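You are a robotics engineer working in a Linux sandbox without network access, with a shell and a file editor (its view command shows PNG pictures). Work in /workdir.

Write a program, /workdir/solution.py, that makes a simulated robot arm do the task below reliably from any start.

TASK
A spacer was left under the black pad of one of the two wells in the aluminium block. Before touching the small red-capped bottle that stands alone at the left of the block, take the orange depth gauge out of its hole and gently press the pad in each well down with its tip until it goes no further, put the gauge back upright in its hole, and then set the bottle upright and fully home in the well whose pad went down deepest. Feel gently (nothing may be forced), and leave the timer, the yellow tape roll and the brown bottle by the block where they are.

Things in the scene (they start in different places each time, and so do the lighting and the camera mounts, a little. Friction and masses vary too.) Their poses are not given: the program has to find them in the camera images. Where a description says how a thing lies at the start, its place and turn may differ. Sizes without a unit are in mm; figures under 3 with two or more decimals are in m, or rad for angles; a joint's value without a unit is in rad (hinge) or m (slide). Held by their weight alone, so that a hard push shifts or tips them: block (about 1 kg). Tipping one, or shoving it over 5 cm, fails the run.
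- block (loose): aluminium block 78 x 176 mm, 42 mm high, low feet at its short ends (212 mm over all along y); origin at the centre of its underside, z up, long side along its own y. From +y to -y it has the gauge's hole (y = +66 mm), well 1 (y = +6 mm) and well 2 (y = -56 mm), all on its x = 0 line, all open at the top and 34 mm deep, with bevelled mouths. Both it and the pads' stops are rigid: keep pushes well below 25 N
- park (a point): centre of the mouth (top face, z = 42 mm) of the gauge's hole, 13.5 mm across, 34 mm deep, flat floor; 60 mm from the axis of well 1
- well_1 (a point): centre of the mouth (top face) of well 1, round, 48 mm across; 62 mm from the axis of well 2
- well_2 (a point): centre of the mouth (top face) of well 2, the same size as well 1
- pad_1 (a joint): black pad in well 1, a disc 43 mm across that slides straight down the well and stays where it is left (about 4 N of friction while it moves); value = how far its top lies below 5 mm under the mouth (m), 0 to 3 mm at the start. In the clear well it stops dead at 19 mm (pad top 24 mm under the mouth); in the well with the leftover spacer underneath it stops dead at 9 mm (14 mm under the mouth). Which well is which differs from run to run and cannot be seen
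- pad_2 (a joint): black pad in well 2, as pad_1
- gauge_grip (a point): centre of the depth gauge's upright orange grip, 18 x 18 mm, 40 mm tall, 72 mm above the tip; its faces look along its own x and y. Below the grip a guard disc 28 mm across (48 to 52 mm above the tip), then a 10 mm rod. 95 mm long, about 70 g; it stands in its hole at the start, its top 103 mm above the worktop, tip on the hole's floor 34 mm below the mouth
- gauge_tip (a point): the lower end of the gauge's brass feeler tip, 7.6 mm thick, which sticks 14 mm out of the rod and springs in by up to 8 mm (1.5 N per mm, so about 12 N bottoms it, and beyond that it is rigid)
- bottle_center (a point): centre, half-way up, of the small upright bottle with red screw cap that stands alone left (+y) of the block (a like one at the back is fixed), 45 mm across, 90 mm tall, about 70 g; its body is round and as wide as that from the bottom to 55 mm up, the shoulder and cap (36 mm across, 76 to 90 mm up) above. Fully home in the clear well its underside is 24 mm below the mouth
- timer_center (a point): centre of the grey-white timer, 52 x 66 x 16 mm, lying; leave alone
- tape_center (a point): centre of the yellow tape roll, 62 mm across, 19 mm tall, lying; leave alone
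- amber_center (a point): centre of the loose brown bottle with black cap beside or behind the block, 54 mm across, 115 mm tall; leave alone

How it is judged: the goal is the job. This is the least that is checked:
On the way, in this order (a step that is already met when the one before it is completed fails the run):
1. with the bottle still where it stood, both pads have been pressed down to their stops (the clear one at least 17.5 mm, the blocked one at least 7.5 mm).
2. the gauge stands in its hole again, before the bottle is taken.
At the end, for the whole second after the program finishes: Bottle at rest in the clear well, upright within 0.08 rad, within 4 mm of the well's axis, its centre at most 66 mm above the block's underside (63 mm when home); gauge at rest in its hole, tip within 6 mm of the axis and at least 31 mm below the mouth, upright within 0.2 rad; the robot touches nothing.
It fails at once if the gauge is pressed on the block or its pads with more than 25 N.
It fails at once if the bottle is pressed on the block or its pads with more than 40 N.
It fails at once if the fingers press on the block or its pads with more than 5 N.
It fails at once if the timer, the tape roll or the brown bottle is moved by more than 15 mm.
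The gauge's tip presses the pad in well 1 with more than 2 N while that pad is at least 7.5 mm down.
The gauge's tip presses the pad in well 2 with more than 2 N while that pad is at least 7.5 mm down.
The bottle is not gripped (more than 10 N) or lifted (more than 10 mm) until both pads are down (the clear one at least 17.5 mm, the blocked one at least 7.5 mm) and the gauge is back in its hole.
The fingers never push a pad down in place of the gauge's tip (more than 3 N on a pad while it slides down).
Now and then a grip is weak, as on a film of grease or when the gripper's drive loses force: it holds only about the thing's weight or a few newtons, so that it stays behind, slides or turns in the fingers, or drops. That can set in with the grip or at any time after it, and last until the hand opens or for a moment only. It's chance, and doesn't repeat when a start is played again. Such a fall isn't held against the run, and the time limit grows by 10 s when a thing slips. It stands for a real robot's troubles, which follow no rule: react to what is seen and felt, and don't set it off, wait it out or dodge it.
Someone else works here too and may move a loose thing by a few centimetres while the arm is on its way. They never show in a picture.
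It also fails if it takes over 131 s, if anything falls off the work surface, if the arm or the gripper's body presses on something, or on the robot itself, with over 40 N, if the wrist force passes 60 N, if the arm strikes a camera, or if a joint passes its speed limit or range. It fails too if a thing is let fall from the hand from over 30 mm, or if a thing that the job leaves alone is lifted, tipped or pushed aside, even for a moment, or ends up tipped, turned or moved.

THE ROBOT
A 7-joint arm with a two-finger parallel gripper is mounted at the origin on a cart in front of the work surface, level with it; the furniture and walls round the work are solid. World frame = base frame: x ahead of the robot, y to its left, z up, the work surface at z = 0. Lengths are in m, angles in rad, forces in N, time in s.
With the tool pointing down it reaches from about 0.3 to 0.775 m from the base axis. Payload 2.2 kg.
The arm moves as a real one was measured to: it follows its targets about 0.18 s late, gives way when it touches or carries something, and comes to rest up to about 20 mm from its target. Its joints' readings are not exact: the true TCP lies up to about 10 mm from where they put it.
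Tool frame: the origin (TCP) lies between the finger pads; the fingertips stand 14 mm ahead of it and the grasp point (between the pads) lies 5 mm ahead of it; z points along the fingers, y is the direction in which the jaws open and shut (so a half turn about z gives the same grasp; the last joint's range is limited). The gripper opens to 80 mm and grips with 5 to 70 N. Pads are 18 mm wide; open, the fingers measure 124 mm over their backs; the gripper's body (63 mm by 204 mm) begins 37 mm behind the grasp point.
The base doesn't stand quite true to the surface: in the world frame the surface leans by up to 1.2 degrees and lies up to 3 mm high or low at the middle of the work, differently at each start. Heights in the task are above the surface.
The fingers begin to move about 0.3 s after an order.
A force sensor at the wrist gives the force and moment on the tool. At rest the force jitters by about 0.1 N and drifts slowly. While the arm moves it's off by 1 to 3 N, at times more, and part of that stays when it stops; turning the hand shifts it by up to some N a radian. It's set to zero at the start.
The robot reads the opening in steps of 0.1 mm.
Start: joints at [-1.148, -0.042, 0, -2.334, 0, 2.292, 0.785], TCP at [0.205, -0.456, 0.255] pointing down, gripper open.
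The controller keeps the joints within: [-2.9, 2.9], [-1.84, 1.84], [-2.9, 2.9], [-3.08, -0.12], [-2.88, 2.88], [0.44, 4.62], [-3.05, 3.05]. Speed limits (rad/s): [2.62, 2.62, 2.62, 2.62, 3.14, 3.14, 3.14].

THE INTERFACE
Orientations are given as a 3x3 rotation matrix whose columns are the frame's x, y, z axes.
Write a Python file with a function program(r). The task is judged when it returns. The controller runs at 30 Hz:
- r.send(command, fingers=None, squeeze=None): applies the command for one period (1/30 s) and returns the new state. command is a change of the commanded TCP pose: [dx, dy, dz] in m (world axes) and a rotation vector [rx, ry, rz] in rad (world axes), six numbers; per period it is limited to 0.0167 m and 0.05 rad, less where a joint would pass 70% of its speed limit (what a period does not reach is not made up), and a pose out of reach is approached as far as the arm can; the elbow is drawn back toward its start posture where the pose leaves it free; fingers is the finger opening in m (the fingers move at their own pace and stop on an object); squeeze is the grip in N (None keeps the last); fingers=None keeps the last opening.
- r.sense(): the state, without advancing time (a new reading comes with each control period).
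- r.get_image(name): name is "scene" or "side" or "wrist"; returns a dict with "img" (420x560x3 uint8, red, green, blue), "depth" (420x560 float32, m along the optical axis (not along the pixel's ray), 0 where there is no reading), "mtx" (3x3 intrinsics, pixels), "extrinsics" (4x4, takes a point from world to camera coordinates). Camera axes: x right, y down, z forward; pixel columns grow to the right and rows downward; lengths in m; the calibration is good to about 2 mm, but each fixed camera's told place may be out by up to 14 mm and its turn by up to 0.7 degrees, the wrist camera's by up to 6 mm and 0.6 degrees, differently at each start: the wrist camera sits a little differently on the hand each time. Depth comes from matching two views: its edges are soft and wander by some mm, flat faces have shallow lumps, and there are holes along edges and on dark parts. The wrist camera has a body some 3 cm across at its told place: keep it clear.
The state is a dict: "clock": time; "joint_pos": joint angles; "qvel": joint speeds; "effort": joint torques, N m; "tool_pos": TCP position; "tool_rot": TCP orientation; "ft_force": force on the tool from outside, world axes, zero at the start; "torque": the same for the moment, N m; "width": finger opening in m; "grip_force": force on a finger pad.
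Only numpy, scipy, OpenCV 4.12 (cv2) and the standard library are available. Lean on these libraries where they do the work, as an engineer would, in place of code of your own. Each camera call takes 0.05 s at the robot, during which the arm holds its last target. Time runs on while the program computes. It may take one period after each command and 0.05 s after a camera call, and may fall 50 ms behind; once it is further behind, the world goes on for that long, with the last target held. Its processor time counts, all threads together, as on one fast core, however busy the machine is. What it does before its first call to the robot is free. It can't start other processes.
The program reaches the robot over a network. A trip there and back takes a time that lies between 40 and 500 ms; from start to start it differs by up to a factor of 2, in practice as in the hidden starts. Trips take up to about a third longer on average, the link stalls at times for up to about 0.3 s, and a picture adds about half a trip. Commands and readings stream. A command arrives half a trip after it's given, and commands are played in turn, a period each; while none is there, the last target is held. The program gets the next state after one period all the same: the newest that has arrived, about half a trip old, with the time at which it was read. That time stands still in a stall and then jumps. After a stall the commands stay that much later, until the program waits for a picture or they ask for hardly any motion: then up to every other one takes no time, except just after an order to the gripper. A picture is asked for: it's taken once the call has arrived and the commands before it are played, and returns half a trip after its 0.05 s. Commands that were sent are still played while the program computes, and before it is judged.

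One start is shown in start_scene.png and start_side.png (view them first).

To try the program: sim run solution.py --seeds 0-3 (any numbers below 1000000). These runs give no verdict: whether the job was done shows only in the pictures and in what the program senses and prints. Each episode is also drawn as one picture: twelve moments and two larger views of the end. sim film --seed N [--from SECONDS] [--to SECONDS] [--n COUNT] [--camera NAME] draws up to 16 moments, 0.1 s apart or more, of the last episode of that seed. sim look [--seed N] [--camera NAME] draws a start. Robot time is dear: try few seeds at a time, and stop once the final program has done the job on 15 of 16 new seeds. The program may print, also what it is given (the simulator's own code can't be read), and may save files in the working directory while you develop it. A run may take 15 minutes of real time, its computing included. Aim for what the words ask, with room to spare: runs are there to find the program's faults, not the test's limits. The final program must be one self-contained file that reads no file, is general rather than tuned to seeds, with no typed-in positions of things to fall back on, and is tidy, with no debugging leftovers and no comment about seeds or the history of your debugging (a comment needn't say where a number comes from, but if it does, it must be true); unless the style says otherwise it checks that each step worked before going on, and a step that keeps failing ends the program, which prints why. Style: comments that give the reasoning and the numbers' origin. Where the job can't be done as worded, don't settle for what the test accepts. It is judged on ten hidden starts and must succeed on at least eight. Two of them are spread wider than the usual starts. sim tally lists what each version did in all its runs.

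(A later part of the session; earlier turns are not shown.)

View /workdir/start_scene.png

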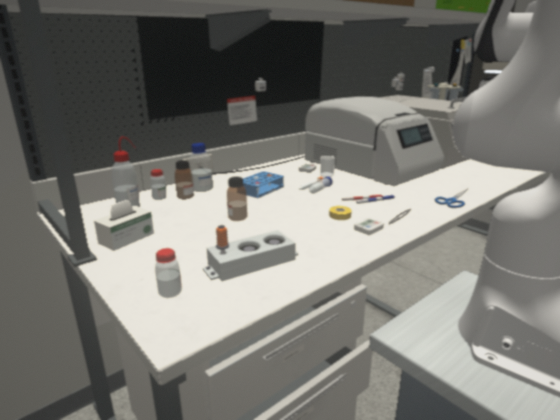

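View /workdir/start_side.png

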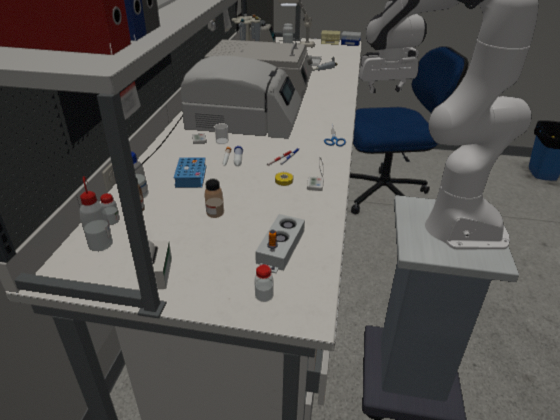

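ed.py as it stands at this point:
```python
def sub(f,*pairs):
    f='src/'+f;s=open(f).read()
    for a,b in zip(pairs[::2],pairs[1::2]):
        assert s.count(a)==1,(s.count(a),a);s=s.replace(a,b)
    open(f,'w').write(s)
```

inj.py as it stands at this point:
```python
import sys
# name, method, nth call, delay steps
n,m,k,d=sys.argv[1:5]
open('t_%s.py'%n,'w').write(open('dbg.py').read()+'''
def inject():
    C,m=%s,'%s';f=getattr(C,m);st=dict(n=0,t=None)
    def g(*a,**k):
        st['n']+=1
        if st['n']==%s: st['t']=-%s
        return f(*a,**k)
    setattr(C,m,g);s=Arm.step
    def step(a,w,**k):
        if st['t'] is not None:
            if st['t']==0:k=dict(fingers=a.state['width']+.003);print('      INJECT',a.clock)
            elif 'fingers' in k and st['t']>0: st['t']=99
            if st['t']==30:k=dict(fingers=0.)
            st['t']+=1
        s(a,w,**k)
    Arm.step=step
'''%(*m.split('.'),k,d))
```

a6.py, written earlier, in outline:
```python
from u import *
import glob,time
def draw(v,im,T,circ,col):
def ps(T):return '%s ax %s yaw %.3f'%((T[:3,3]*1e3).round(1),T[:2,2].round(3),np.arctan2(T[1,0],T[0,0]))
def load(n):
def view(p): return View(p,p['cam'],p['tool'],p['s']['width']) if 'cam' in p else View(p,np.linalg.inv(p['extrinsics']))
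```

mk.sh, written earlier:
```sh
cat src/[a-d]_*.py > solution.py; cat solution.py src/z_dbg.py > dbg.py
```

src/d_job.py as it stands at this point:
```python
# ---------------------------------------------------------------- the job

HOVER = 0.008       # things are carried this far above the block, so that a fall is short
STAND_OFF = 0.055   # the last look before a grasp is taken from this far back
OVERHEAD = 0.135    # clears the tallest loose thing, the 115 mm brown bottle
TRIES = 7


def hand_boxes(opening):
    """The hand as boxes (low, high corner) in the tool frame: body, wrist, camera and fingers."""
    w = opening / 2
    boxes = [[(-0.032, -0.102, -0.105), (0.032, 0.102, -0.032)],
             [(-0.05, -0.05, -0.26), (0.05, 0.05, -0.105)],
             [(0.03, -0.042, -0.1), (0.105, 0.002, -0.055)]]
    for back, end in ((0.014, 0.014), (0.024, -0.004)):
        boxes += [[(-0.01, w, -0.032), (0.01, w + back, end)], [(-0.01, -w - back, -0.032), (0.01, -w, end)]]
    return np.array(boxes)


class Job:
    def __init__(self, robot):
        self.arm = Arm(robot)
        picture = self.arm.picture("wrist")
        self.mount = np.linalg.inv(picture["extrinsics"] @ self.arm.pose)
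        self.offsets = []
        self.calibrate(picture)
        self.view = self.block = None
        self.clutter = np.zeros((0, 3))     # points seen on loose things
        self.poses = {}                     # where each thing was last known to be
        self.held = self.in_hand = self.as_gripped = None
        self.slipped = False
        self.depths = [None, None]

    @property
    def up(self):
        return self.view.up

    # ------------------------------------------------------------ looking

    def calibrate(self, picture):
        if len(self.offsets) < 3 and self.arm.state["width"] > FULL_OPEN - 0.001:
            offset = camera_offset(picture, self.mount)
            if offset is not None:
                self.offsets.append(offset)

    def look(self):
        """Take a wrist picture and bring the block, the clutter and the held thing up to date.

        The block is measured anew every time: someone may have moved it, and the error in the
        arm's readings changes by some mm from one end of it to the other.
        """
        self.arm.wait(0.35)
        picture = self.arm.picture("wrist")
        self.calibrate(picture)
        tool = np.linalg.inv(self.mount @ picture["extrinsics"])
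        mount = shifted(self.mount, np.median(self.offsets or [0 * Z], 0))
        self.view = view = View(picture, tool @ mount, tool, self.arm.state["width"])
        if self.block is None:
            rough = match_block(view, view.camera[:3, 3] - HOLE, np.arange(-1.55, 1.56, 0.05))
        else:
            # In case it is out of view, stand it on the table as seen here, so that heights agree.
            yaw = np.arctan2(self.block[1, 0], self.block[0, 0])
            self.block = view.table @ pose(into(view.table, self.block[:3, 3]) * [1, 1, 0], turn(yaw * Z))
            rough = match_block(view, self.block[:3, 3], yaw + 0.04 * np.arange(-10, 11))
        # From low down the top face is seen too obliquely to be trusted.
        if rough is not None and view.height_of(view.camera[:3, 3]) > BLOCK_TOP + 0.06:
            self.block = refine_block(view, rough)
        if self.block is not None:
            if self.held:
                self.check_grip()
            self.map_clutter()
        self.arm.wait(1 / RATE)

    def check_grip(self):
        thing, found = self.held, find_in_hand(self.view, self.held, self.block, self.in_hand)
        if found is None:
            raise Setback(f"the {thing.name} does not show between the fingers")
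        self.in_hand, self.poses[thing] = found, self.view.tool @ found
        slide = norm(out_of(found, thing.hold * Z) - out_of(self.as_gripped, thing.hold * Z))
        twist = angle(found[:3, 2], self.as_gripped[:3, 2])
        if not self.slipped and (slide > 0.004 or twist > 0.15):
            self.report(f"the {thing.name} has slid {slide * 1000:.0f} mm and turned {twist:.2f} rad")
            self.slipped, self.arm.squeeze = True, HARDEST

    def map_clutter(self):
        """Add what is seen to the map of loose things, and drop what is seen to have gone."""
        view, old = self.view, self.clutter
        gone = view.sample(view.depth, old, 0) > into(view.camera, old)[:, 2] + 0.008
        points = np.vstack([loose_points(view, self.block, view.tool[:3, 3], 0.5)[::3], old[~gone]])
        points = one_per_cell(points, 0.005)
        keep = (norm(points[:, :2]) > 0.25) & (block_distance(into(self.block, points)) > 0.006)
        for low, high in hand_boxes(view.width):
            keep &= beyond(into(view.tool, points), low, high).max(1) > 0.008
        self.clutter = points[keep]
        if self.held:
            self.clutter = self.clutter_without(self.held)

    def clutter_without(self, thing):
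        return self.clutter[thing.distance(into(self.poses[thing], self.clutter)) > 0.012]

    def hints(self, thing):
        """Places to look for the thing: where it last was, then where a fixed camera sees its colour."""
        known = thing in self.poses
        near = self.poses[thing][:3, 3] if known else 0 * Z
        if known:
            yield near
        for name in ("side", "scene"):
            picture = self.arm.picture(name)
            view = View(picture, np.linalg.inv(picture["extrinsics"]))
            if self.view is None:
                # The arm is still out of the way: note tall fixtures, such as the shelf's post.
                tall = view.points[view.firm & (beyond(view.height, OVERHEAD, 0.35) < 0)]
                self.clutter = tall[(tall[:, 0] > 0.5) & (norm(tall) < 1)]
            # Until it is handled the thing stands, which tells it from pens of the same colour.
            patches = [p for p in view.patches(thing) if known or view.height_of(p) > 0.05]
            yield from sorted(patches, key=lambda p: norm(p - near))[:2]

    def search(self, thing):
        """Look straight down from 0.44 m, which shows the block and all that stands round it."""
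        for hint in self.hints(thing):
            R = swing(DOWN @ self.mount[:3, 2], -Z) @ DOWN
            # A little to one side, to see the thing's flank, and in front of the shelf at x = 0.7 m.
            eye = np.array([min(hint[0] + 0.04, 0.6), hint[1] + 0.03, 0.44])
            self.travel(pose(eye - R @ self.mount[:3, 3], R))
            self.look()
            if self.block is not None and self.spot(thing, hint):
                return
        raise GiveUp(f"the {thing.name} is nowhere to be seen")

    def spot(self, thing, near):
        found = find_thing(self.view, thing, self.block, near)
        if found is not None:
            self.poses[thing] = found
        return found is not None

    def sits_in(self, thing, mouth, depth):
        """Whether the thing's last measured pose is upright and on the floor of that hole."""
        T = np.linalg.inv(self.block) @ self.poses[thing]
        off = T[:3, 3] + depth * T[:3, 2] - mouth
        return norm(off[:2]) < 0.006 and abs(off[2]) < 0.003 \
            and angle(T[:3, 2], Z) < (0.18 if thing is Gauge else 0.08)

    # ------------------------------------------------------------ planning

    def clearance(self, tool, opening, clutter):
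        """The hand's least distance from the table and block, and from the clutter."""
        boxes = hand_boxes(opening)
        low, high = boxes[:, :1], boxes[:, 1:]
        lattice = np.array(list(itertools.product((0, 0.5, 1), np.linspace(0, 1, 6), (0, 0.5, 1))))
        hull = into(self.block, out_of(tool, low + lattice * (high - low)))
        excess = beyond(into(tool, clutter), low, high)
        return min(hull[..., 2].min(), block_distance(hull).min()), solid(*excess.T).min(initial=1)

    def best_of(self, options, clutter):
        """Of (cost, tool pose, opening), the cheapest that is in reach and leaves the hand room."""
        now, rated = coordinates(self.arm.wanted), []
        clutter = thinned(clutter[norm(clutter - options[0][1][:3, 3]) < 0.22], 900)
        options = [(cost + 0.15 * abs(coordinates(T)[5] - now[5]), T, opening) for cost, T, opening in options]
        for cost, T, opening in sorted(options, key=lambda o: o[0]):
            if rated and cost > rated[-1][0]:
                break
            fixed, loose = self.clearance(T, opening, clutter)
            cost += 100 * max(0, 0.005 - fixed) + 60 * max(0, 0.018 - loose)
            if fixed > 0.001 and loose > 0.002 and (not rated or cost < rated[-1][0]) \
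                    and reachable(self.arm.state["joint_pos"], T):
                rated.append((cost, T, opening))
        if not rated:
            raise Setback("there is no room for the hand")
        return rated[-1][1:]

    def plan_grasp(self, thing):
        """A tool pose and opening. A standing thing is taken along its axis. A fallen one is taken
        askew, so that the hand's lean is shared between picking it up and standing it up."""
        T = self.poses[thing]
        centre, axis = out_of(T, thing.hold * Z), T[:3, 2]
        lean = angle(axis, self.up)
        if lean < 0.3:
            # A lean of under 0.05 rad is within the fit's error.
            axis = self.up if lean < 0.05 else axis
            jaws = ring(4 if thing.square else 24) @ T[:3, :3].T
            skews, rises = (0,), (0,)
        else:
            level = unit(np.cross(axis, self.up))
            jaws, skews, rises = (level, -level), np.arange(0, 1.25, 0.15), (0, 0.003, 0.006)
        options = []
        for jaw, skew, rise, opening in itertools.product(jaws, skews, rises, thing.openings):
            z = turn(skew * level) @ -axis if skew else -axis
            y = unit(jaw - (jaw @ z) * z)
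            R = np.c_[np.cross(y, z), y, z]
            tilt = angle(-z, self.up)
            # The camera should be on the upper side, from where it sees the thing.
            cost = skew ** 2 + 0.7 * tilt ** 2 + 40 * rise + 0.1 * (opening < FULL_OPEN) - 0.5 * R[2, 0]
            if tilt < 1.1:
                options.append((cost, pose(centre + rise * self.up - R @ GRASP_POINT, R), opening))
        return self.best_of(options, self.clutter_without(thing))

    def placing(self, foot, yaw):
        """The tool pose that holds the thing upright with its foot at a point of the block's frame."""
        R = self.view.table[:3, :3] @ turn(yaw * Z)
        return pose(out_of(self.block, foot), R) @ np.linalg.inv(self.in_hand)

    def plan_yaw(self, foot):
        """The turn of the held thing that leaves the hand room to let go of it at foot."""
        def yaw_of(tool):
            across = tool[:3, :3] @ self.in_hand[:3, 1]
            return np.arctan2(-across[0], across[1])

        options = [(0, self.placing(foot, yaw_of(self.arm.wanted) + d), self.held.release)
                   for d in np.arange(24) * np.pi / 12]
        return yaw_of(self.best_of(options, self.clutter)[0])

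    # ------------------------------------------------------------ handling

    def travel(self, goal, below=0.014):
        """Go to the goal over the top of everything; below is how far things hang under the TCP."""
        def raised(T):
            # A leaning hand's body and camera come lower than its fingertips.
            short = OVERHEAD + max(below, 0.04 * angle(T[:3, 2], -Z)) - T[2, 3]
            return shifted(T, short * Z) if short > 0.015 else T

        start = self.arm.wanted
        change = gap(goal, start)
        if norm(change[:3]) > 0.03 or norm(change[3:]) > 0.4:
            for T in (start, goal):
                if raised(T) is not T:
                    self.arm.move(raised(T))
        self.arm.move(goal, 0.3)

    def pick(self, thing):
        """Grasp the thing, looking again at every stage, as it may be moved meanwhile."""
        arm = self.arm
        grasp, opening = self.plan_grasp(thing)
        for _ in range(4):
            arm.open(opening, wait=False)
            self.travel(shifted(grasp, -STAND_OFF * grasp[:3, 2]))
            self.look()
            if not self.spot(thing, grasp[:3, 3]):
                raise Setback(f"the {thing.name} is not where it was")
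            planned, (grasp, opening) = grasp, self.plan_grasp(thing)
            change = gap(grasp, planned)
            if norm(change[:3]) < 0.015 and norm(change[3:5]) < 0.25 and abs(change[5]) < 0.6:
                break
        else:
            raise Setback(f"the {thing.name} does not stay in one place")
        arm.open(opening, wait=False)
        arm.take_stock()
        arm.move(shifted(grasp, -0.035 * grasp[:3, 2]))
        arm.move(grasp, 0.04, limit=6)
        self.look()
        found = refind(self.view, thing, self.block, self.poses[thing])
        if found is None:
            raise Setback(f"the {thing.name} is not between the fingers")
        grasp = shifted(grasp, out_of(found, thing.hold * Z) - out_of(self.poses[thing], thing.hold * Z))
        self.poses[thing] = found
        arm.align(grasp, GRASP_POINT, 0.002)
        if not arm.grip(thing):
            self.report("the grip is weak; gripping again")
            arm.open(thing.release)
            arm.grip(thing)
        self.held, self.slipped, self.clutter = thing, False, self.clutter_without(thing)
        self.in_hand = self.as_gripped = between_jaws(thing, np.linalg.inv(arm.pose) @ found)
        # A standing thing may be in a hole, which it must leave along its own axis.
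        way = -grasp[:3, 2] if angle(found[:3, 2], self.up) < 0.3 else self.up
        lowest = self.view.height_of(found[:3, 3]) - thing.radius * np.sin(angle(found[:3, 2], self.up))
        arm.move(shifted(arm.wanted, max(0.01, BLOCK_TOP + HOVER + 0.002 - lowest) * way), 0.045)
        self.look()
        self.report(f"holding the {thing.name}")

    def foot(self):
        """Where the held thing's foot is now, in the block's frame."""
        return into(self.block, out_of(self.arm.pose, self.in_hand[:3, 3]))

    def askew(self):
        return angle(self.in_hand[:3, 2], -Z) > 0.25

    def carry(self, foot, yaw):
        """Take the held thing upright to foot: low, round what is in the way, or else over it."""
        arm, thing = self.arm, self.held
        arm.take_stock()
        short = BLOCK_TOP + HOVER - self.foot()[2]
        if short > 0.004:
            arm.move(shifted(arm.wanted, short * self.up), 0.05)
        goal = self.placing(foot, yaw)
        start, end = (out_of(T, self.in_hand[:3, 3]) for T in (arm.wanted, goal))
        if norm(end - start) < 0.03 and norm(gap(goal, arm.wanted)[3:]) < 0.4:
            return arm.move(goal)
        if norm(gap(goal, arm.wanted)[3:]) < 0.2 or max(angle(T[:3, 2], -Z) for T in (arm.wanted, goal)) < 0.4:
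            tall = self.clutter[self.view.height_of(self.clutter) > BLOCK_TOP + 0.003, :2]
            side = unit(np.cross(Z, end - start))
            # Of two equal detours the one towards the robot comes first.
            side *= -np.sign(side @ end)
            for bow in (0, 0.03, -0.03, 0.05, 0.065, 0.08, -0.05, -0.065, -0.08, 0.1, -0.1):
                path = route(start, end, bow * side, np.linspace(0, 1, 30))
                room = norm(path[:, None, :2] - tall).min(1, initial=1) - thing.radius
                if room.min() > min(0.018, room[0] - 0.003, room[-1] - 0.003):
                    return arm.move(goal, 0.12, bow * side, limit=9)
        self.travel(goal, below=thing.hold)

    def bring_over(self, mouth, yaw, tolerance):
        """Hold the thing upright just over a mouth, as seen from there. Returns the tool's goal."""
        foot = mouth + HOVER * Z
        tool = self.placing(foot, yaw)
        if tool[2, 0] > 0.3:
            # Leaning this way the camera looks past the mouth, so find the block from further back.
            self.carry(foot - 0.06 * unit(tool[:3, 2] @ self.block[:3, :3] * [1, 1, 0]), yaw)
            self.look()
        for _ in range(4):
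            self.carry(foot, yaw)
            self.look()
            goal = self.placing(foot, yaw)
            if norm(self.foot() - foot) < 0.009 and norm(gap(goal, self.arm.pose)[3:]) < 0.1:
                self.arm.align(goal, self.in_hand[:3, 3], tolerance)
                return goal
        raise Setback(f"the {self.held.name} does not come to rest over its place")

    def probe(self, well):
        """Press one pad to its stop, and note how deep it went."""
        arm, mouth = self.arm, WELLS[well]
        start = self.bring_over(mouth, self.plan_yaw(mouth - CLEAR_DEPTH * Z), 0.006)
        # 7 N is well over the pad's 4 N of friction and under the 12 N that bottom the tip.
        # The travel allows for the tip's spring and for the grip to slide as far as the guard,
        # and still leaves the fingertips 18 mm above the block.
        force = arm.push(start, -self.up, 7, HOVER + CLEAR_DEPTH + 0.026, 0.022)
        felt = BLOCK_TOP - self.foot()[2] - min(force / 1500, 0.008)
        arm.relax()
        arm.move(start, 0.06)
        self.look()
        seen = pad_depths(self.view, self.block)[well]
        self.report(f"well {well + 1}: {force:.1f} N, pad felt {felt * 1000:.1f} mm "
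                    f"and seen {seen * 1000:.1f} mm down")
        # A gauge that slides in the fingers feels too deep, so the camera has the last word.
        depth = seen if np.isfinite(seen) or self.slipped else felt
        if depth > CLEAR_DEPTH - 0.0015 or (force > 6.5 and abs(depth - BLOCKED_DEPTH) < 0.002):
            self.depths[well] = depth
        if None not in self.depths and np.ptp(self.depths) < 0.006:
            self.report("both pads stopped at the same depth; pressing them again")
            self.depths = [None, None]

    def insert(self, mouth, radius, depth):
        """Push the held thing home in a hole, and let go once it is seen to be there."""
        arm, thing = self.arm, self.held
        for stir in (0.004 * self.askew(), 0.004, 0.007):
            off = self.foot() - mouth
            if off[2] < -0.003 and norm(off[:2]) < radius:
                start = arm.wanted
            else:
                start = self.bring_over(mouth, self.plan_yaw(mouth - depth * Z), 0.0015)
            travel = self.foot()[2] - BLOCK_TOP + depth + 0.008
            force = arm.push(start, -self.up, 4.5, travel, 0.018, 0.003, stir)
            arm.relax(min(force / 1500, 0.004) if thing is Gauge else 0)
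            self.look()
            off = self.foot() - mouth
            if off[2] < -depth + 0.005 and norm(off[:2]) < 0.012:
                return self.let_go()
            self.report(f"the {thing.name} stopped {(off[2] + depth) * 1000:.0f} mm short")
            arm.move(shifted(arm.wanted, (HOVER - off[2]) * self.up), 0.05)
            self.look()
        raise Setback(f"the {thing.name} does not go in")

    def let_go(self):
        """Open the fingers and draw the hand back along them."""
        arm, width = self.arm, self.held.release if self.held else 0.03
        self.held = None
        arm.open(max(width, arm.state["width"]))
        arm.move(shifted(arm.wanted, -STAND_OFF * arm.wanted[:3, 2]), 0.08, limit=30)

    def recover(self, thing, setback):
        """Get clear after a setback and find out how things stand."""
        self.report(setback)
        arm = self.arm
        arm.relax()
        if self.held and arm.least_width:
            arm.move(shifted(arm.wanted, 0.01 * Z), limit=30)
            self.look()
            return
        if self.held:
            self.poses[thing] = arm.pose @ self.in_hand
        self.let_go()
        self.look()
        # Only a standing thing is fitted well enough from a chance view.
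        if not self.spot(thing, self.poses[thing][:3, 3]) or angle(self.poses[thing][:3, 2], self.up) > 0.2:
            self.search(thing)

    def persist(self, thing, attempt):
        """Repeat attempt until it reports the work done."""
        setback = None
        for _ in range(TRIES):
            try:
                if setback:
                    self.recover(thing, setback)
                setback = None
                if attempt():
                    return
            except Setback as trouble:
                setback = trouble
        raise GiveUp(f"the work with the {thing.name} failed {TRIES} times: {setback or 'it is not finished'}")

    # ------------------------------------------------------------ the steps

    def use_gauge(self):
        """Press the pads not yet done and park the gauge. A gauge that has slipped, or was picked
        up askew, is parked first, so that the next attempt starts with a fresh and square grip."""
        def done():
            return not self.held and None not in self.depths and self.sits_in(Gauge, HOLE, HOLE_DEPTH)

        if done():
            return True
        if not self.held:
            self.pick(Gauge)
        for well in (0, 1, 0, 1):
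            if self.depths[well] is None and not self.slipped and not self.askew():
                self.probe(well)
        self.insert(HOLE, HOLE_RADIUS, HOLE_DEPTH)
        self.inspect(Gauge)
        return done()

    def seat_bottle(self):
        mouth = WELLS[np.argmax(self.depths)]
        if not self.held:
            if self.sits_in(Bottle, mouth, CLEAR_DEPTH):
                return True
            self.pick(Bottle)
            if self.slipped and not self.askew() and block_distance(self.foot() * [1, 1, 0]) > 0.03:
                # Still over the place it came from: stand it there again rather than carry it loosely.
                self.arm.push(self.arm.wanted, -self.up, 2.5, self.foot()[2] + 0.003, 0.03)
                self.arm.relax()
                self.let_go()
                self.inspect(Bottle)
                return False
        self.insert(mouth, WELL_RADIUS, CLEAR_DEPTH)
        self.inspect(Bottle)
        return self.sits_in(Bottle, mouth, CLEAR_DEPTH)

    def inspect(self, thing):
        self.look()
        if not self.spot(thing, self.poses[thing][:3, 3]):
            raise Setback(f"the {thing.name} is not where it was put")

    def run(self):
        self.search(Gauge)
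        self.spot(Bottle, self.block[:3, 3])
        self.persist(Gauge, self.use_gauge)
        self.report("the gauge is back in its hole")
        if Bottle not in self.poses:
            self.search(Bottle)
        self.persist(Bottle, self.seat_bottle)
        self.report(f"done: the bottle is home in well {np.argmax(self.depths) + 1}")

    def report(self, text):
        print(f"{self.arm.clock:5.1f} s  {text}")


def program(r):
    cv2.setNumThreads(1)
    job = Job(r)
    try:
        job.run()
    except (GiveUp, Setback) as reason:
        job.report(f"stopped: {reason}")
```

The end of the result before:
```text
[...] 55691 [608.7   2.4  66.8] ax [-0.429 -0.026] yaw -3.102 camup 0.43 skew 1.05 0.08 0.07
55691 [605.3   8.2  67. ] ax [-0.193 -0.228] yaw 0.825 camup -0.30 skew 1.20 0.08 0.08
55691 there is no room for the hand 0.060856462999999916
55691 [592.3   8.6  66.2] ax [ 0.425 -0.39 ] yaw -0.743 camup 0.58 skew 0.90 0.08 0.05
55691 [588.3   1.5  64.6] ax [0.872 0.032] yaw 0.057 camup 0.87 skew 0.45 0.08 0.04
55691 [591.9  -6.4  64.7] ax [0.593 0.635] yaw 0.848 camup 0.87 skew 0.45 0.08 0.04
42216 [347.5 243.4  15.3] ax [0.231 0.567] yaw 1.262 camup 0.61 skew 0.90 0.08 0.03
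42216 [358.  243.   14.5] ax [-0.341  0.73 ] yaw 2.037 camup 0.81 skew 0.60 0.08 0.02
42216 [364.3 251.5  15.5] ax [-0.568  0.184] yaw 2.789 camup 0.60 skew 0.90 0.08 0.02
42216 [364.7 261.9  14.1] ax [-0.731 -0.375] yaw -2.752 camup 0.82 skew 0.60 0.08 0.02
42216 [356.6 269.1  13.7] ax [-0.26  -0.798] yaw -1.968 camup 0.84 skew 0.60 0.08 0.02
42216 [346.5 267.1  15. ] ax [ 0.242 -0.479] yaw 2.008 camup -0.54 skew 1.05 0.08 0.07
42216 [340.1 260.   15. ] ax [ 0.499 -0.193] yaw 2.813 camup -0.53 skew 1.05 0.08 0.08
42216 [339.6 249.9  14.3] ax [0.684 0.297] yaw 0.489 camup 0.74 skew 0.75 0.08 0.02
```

```bash
cd /workdir; python3 - <<'E'
from ed import sub
sub('d_job.py',"np.arange(0, 1.25, 0.15)","np.arange(0, 1.55, 0.15)","[(-0.05, -0.05, -0.26), (0.05, 0.05, -0.105)]","[(-0.055, -0.055, -0.29), (0.055, 0.055, -0.105)]")
E
sh mk.sh; python3 inj.py a Arm.relax 1 0;python3 inj.py c Job.carry 4 25; sim run t_a.py --seeds 8-9; sim run t_c.py --seeds 11
```

```text
seed 8: stopped at 131.01 s: out of time (131.01 s, 7.39 s of it while the program computed)
  peaks (forces smoothed over 0.04 s; joint_speed as a share of its limit): {'wrist_N': 11.58, 'joint_speed': 0.7}
  printed:
          5.2 spot gauge [-1.4 64.   7.2] ax [0.01 0.01 1.  ] yaw 0.56
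          5.2 spot bottle False
          8.0 spot gauge [-0.1 66.   7.2] ax [-0.01 -0.    1.  ] yaw 0.06
     17.3 s  holding the gauge
          19.5 over [-0.  -1.1  9. ] hand [-1.7  0.4 83. ] ax [ 0.01  0.   -1.  ] yaw 0.00 yaw -1.16 w 17.8 trip 0.54
          INJECT 22.4417
     24.8 s  the gauge has slid 26 mm and turned 0.01 rad
     25.0 s  it slipped out of the fingers
          28.8 spot gauge [-44.6  33.3   7.8] ax [-0.89 -0.45  0.12] yaw -1.08
          32.1 spot gauge [-45.8  25.7  19. ] ax [-0.91 -0.41 -0.11] yaw -3.13
          35.7 spot gauge [-51.2  33.6  19.6] ax [-0.88 -0.46 -0.12] yaw -1.09
          40.0 spot gauge [-46.   28.9  19.7] ax [-0.89 -0.45 -0.12] yaw -2.52
     40.0 s  there is no room for the hand
          42.8 spot gauge [-46.   27.6  19.5] ax [-0.88 -0.46 -0.12] yaw -2.61
          46.6 spot gauge [-45.5  28.   19.2] ax [-0.88 -0.47 -0.11] yaw -2.11
          52.2 spot gauge [-50.6  37.8  20. ] ax [-0.89 -0.44 -0.12] yaw -2.80
          59.3 spot gauge [-46.8  28.1  19.8] ax [-0.89 -0.44 -0.12] yaw -2.58
     68.6 s  holding the gauge
          79.5 over [-2.8 -1.9 12.7] hand [36.4 -0.6 70.6] ax [-0.56  0.   -0.83] yaw 0.00 yaw 0.80 w 17.8 trip 0.57
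     86.5 s  the gauge stopped 8 mm short
          90.7 over [-0.6  0.3  8.6] hand [36.4 -0.7 70.6] ax [-0.56  0.   -0.83] yaw 0.00 yaw 0.79 w 17.8 trip 0.60
     98.4 s  the gauge stopped 10 mm short
          102.5 over [-0.9  0.9  8. ] hand [36.4 -0.6 70.6] ax [-0.56  0.   -0.83] yaw 0.00 yaw 0.79 w 17.8 trip 0.55
    110.0 s  the gauge stopped 10 mm short
    112.3 s  the gauge does not go in
          119.2 over [0.4 0.1 9.3] hand [36.4 -0.7 70.5] ax [-0.56  0.   -0.83] yaw 0.00 yaw 0.78 w 17.8 trip 0.58
    126.1 s  the gauge stopped 8 mm short
          130.2 over [0.1 0.3 8.4] hand [36.4 -0.6 70.6] ax [-0.56  0.   -0.83] yaw 0.00 yaw 0.78 w 17.8 trip 0.53
          peaks [[3.9, 2.8, 12.2], [1.7, 2.3, 10.5], [2.2, 2.2, 10.3], [4.1, 3.3, 9.9], [2.7, 2.2, 9.4], [0.3, 0.2, 0.1]]
          d/r79917.pkl block ['[482.1  12.8   5.7] ax [-0.01  0.02  1.  ] yaw 0.34']
          grip [(14.4, 40), (23.4, 0), (25.1, 90), (26.3, 0), (65.7, 40)]
seed 9: ran (120.3 s, 5.51 s of it while the program computed)
  peaks (forces smoothed over 0.04 s; joint_speed as a share of its limit): {'wrist_N': 11.19, 'joint_speed': 0.29}; upsets: ['bottle was moved 22 mm at 92.2 s']
  printed:
          4.9 spot gauge [ 1.6 67.   7.4] ax [-0.03 -0.03  1.  ] yaw -0.11
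          4.9 spot bottle [-26.1 371.4  -0.6] ax [-0.  0.  1.] yaw -0.23
          7.5 spot gauge [ 0.1 66.2  7.6] ax [-0.   -0.01  1.  ] yaw 1.46
     16.1 s  holding the gauge
          18.1 over [ 0.3 -1.9  9.4] hand [-0.5  0.  82.2] ax [ 0.  0. -1.] yaw 0.00 yaw 0.11 w 17.8 trip 0.46
          INJECT 20.9917
     23.0 s  the gauge has slid 25 mm and turned 0.02 rad
     23.3 s  well 1: 8.5 N, pad felt 14.9 mm and seen 13.8 mm down
          27.1 over [-1.4  0.3  7.3] hand [ -3.8   0.2 107.5] ax [ 0.02  0.   -1.  ] yaw -0.00 yaw 0.11 w 17.3 trip 0.45
     32.5 s  the gauge stopped 9 mm short
          38.4 over [-1.1 -0.2  7.8] hand [-5.4  0.5 93.9] ax [ 0.05 -0.   -1.  ] yaw 0.00 yaw 0.11 w 17.8 trip 0.44
     43.8 s  the gauge stopped 8 mm short
          49.6 over [-1.   0.2  7.7] hand [-6.1  0.6 79.6] ax [ 0.07  0.   -1.  ] yaw -0.00 yaw 0.11 w 17.8 trip 0.47
          58.0 spot gauge [-0.8 65.4  7.6] ax [ 0.01 -0.01  1.  ] yaw 1.44
          59.9 spot gauge [-0.9 64.5  7.6] ax [-0.  0.  1.] yaw 1.46
     67.1 s  holding the gauge
          69.7 over [ 3.3 -1.2  9.8] hand [ 1.4 -0.8 82.5] ax [ 0.  0. -1.] yaw -0.00 yaw 0.12 w 17.8 trip 0.46
     76.0 s  well 2: 8.4 N, pad felt 24.7 mm and seen 23.8 mm down
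          81.9 over [-0.8  0.8  8.3] hand [ 1.2 -0.7 82.5] ax [ 0.  0. -1.] yaw -0.00 yaw 0.12 w 17.8 trip 0.46
          90.4 spot gauge [ 1.8 64.9  7.6] ax [-0. -0.  1.] yaw -0.13
     90.4 s  the gauge is back in its hole
          93.8 spot bottle [-34.2 371.2  -0.4] ax [-0.01  0.01  1.  ] yaw -0.23
          95.6 spot bottle [-34.1 371.8  -0.4] ax [-0.    0.01  1.  ] yaw -0.23
    103.7 s  holding the bottle
          110.6 over [1.1 0.8 7.1] hand [-1.7  0.5 85.4] ax [ 0. -0. -1.] yaw -0.00 yaw -0.00 w 34.6 trip 0.53
          118.5 spot bottle [  0.1 -55.4  17.5] ax [-0.  0.  1.] yaw -0.22
    118.5 s  done: the bottle is home in well 2
          peaks [[3.1, 1.1, 10.0], [0.6, 0.8, 3.0], [0.8, 0.9, 2.8], [1.1, 1.5, 5.5], [2.8, 1.1, 10.0], [2.3, 1.7, 9.0], [2.6, 0.8, 11.3]]
          d/r25506.pkl block ['[546.8  22.3   3.2] ax [-0.02  0.03  1.  ] yaw 0.22']
          grip [(13.3, 40), (21.8, 15), (21.9, 0), (23.4, 20), (53.5, 70), (55.8, 0), (64.5, 40), (88.1, 0), (100.9, 35), (116.2, 0)]
seed 8 drawn, picture: /workdir/pics/film_23_8.png
seed 9 drawn, picture: /workdir/pics/film_23_9.png
2 run
seed 11: ran (134.28 s, 5.71 s of it while the program computed)
  peaks (forces smoothed over 0.04 s; joint_speed as a share of its limit): {'wrist_N': 8.66, 'joint_speed': 0.68}
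  printed:
          4.7 spot gauge [ 0.3 69.4  7.4] ax [-0.01 -0.05  1.  ] yaw 0.14
          4.7 spot bottle [-36.5 191.1  -0.6] ax [-0.03 -0.03  1.  ] yaw 0.30
          7.2 spot gauge [-0.9 66.1  7.4] ax [ 0.01 -0.    1.  ] yaw 0.13
     15.1 s  holding the gauge
          17.0 over [ 3.4 -2.3  8.1] hand [-0.4  0.8 82.4] ax [ 0.01  0.   -1.  ] yaw 0.00 yaw -0.17 w 17.8 trip 0.37
     22.3 s  well 1: 8.0 N, pad felt 18.4 mm and seen 13.7 mm down
          24.2 over [ 2.7 -1.8  8.1] hand [-2.   0.7 78.8] ax [ 0.03  0.   -1.  ] yaw -0.00 yaw -0.17 w 17.8 trip 0.36
     30.2 s  well 2: 8.2 N, pad felt 24.8 mm and seen 23.7 mm down
          34.7 over [-0.1 -0.6  7.9] hand [-2.1  0.8 78.8] ax [ 0.04  0.   -1.  ] yaw -0.00 yaw -0.17 w 17.8 trip 0.36
          43.1 spot gauge [ 1.4 66.   7.4] ax [-0. -0.  1.] yaw 1.68
     43.1 s  the gauge is back in its hole
          45.3 spot bottle [-35.5 193.4  -0.7] ax [-0.   -0.01  1.  ] yaw 0.30
     52.7 s  holding the bottle
          INJECT 53.525
     55.6 s  it slipped out of the fingers
          59.2 spot bottle [-121.9   76.5   21.5] ax [ 0.08 -1.   -0.02] yaw 0.08
          61.4 spot bottle [-121.8   75.7   21.5] ax [ 0.09 -1.   -0.02] yaw 0.08
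          65.1 spot bottle [-128.6   74.2   21.7] ax [ 0.08 -1.   -0.02] yaw 0.08
     71.6 s  holding the bottle
     83.6 s  the bottle does not come to rest over its place
     93.2 s  the bottle does not come to rest over its place
    102.7 s  the bottle does not come to rest over its place
    112.5 s  the bottle does not come to rest over its place
    123.1 s  the bottle does not come to rest over its place
    132.6 s  stopped: the work with the bottle failed 7 times: the bottle does not come to rest over its place
          peaks [[2.9, 1.4, 9.5], [3.4, 1.3, 9.5], [1.9, 2.6, 8.9]]
          d/r42216.pkl block ['[511.5 108.3   0. ] ax [-0.03  0.03  1.  ] yaw -0.30']
          grip [(12.6, 40), (12.8, 25), (18.8, 40), (40.9, 0), (50.2, 35), (54.5, 0), (69.0, 40)]
seed 11 drawn, picture: /workdir/pics/film_24_11.png
1 run
```

```bash
cd /workdir; cat >> a6.py <<'E'
def trace(n,a,b):
    L,I=load(n);L=[l for l in L if a<l[2]['clock']<b];t=[l[2]['clock'] for l in L];P=np.array([l[2]['tool_pos'] for l in L]);W=np.array([l[0] for l in L])
    return [('%s pos'%n,t,(P-P[0])*1e3),('wanted-pos',t,(W-P)*1e3),('F',t,[l[2]['ft_force'] for l in L])]
def looks(n,a,b):
    for p in load(n)[1]:
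        if a<p['s']['clock']<b and 'tool' in p:print(round(p['s']['clock'],1),ps(p['tool']),p['s']['joint_pos'].round(2),'B',(out_of(p['block'],HOLE)*1e3).round(1),p['held'] and ps(np.linalg.inv(p['block'])@p['tool']@p['in_hand']),p['held'] and ps(p['in_hand']))
E
python3 - <<'E'
from a6 import *
plot(trace(79917,78,87)+trace(25506,26,45)+trace(42216,70,86),H=170)
looks(79917,30,91);looks(25506,23,45);looks(42216,60,86)
sheet(79917,70,87);a=cv2.imread('w.png')[-420:];sheet(25506,24,35);b=cv2.imread('w.png')[:420];sheet(42216,70,80);cv2.imwrite('w.png',np.vstack([a,b,cv2.imread('w.png')[:420]]))
E
```

View /workdir/t.png

View /workdir/w.png

```text
32.0 [415.5  42.2 338.6] ax [ 0.382 -0.003] yaw -0.002 [ 0.17 -0.59 -0.07 -2.75 -0.15  2.55  1.  ] B [458.9  75.8  45. ] None None
35.6 [358.8 -37.6  93.6] ax [0.15  0.102] yaw 0.769 [ 0.88  0.07 -0.85 -2.84  0.96  2.96 -0.89] B [459.   75.8  40.9] None None
39.8 [333.8 -65.5  69.9] ax [0.546 0.584] yaw 0.850 [ 1.08 -1.   -1.93 -2.94  0.48  3.17 -1.49] B [453.3  75.   35.9] None None
42.8 [ 305.2 -103.3  120.5] ax [0.563 0.585] yaw 0.840 [ 0.7  -0.8  -1.65 -2.99  0.53  2.86 -1.47] B [453.1  73.9  34.6] None None
46.6 [402.7  31.6 351.5] ax [ 0.409 -0.002] yaw -0.011 [-0.26 -0.7   0.36 -2.77  0.33  2.5   0.63] B [457.2  72.9  44.9] None None
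52.1 [347.4 -62.5  83.6] ax [0.404 0.41 ] yaw -2.306 [-0.17  0.07 -0.09 -2.8   1.68  2.61  1.25] B [457.6  72.5  38.9] None None
59.2 [326.3 -63.6  57.6] ax [0.612 0.635] yaw 0.816 [-0.37  0.31 -0.23 -2.78  1.72  1.99 -2.29] B [448.7  82.   35.6] None None
62.6 [361.8 -28.2  25. ] ax [0.622 0.621] yaw 0.836 [-0.55  0.44  0.1  -2.7   1.9   2.11 -2.39] B [448.4  81.8  36.4] None None
68.3 [365.6 -30.7  67.7] ax [0.623 0.617] yaw 0.831 [-0.7   0.28  0.25 -2.76  1.85  2.17 -2.28] B [449.7  80.3  36.4] [-45.4  23.6  69.6] ax [-0.892 -0.439] yaw -2.677 [36.3 -0.5 70.5] ax [-0.557  0.002] yaw 0.000
73.6 [455.6  86.4 133.7] ax [-0.388 -0.417] yaw 0.775 [-0.11  0.39  0.43 -2.11 -0.46  1.87  0.6 ] B [456.1  76.8  41.7] [-5.9 69.7 55.3] ax [0.015 0.019] yaw 0.446 [36.4 -0.6 70.6] ax [-0.557  0.002] yaw 0.000
75.5 [462.4  81.3 135.7] ax [-0.379 -0.393] yaw 0.789 [ 0.01  0.36  0.28 -2.12 -0.39  1.91  0.53] B [456.   76.5  41.8] [ 0.5 64.8 56.9] ax [-0.005 -0.009] yaw 0.445 [36.4 -0.6 70.6] ax [-0.558  0.002] yaw 0.000
86.2 [463.   81.8  94.9] ax [-0.378 -0.396] yaw 0.784 [ 0.37  0.43 -0.1  -2.12 -0.27  2.03  0.45] B [454.8  76.1  42. ] [ 2.  64.8 15.9] ax [-0.003 -0.001] yaw 0.435 [36.2 -0.5 70.7] ax [-0.554  0.001] yaw 0.000
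88.6 [464.4  80.3 130.7] ax [-0.376 -0.395] yaw 0.780 [ 0.37  0.36 -0.1  -2.12 -0.27  1.96  0.44] B [455.7  76.4  42.3] [ 2.6 62.8 51.3] ax [-0.01  -0.003] yaw 0.441 [36.5 -0.6 70.6] ax [-0.558  0.003] yaw 0.000
90.6 [460.9  83.1 129.9] ax [-0.381 -0.401] yaw 0.789 [ 0.38  0.36 -0.1  -2.12 -0.27  1.95  0.44] B [455.7  76.6  42.3] [-0.6 66.4 50.6] ax [-0.    -0.002] yaw 0.445 [36.4 -0.7 70.6] ax [-0.557  0.002] yaw 0.000
23.0 [536.9  32.8 134.2] ax [ 0.026 -0.016] yaw 0.113 [ 0.08  0.28 -0.01 -2.29 -0.03  2.59  0.76] B [523.2  89.3  40. ] [-0.8  5.9 27.5] ax [ 0.006 -0.001] yaw -0.113 [ -3.6   0.3 107.4] ax [0.016 0.   ] yaw 0.000
25.8 [522.1  96.1 154.7] ax [ 0.028 -0.013] yaw 0.115 [ 0.16  0.22  0.02 -2.31 -0.04  2.55  0.89] B [526.   90.6  41.1] [-3.7 70.4 48.2] ax [ 0.011 -0.003] yaw -0.113 [ -3.8   0.2 107.5] ax [0.024 0.001] yaw -0.000
32.2 [527.1  92.3 108.9] ax [ 0.047 -0.009] yaw 0.110 [ 0.17  0.32  0.   -2.31 -0.04  2.68  0.89] B [524.5  91.1  40.8] [ 1.1 65.4 16.2] ax [ 0.016 -0.003] yaw -0.120 [-5.4  0.5 93.8] ax [ 0.048 -0.001] yaw 0.000
34.4 [527.3  91.6 143.2] ax [ 0.048 -0.012] yaw 0.108 [ 0.17  0.25  0.   -2.31 -0.04  2.6   0.89] B [525.6  90.5  40.9] [ 0.8 64.7 50.3] ax [ 0.015 -0.002] yaw -0.121 [-5.4  0.4 93.9] ax [0.047 0.   ] yaw -0.000
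36.1 [523.5  92.5 142. ] ax [ 0.061 -0.008] yaw 0.111 [ 0.17  0.24  0.   -2.33 -0.04  2.63  0.89] B [525.5  90.8  41. ] [-1.5 66.1 49. ] ax [ 0.002 -0.002] yaw -0.120 [-5.4  0.5 93.9] ax [ 0.047 -0.   ] yaw 0.000
43.6 [526.1  92.   93.8] ax [ 0.064 -0.008] yaw 0.107 [ 0.18  0.36 -0.01 -2.32 -0.04  2.74  0.89] B [524.2  91.5  40.8] [ 0.9 64.8 15.2] ax [ 0.014 -0.003] yaw -0.124 [-5.6  0.6 79.6] ax [0.063 0.   ] yaw -0.000
61.4 [400.  237.3 338.4] ax [0.392 0.006] yaw 0.004 [ 0.35 -0.41  0.22 -2.59 -0.21  2.52  1.5 ] B [531.  178.6  44. ] None None
65.1 [391.8 124.2  80.6] ax [0.092 0.357] yaw 1.364 [ 0.93  0.22 -0.57 -2.63  1.38  2.7  -1.51] B [530.8 178.7  40. ] None None
67.9 [392.8 146.1  26.2] ax [0.12  0.349] yaw 1.367 [ 0.64  0.39 -0.21 -2.52  1.68  2.8  -1.76] B [530.9 178.8  39.8] None None
71.5 [392.6 148.4  79.5] ax [0.123 0.351] yaw 1.366 [ 0.49  0.2  -0.06 -2.62  1.4   2.86 -1.49] B [530.6 178.8  41. ] [-127.6   75.5   75.1] ax [ 0.088 -0.996] yaw -1.543 [70.4 -0.4 40.2] ax [-0.933  0.008] yaw -0.000
77.3 [492.9  56.2 127.3] ax [-0.487  0.777] yaw -0.992 [-0.25  0.64  0.08 -1.86  0.71  1.54  1.26] B [532.5 179.   61.6] [ -6.8 -56.8  23.7] ax [-0.039  0.   ] yaw -0.705 [71.4 -0.2 40.1] ax [-0.934  0.004] yaw 0.000
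79.5 [502.   55.7 152.9] ax [-0.501  0.776] yaw -1.051 [-0.37  0.63  0.21 -1.82  0.66  1.51  1.36] B [532.3 178.1  30.6] [ -0.4 -54.2  84.6] ax [-0.012  0.038] yaw -0.701 [70.8 -0.3 39.8] ax [-0.935  0.007] yaw 0.000
81.2 [500.7  51.7 118. ] ax [-0.504  0.788] yaw -1.031 [-0.42  0.72  0.26 -1.8   0.63  1.54  1.34] B [533.  179.6  59.4] [ -2.3 -57.7  17.5] ax [ 0.005 -0.02 ] yaw -0.702 [71.3 -0.3 40.1] ax [-0.934  0.007] yaw -0.000
83.5 [505.4  54.9 150.4] ax [-0.506  0.779] yaw -1.055 [-0.46  0.67  0.31 -1.81  0.61  1.53  1.4 ] B [532.6 178.8  32.1] [  2.1 -54.4  80.5] ax [0.001 0.031] yaw -0.698 [71.  -0.2 39.9] ax [-0.935  0.005] yaw 0.000
85.2 [508.8  55.  160. ] ax [-0.5    0.778] yaw -1.055 [-0.47  0.65  0.33 -1.81  0.61  1.53  1.41] B [532.8 178.7  29.8] [  5.7 -53.2  92.7] ax [-0.012  0.04 ] yaw -0.704 [71.1 -0.2 39.9] ax [-0.935  0.006] yaw -0.000
```

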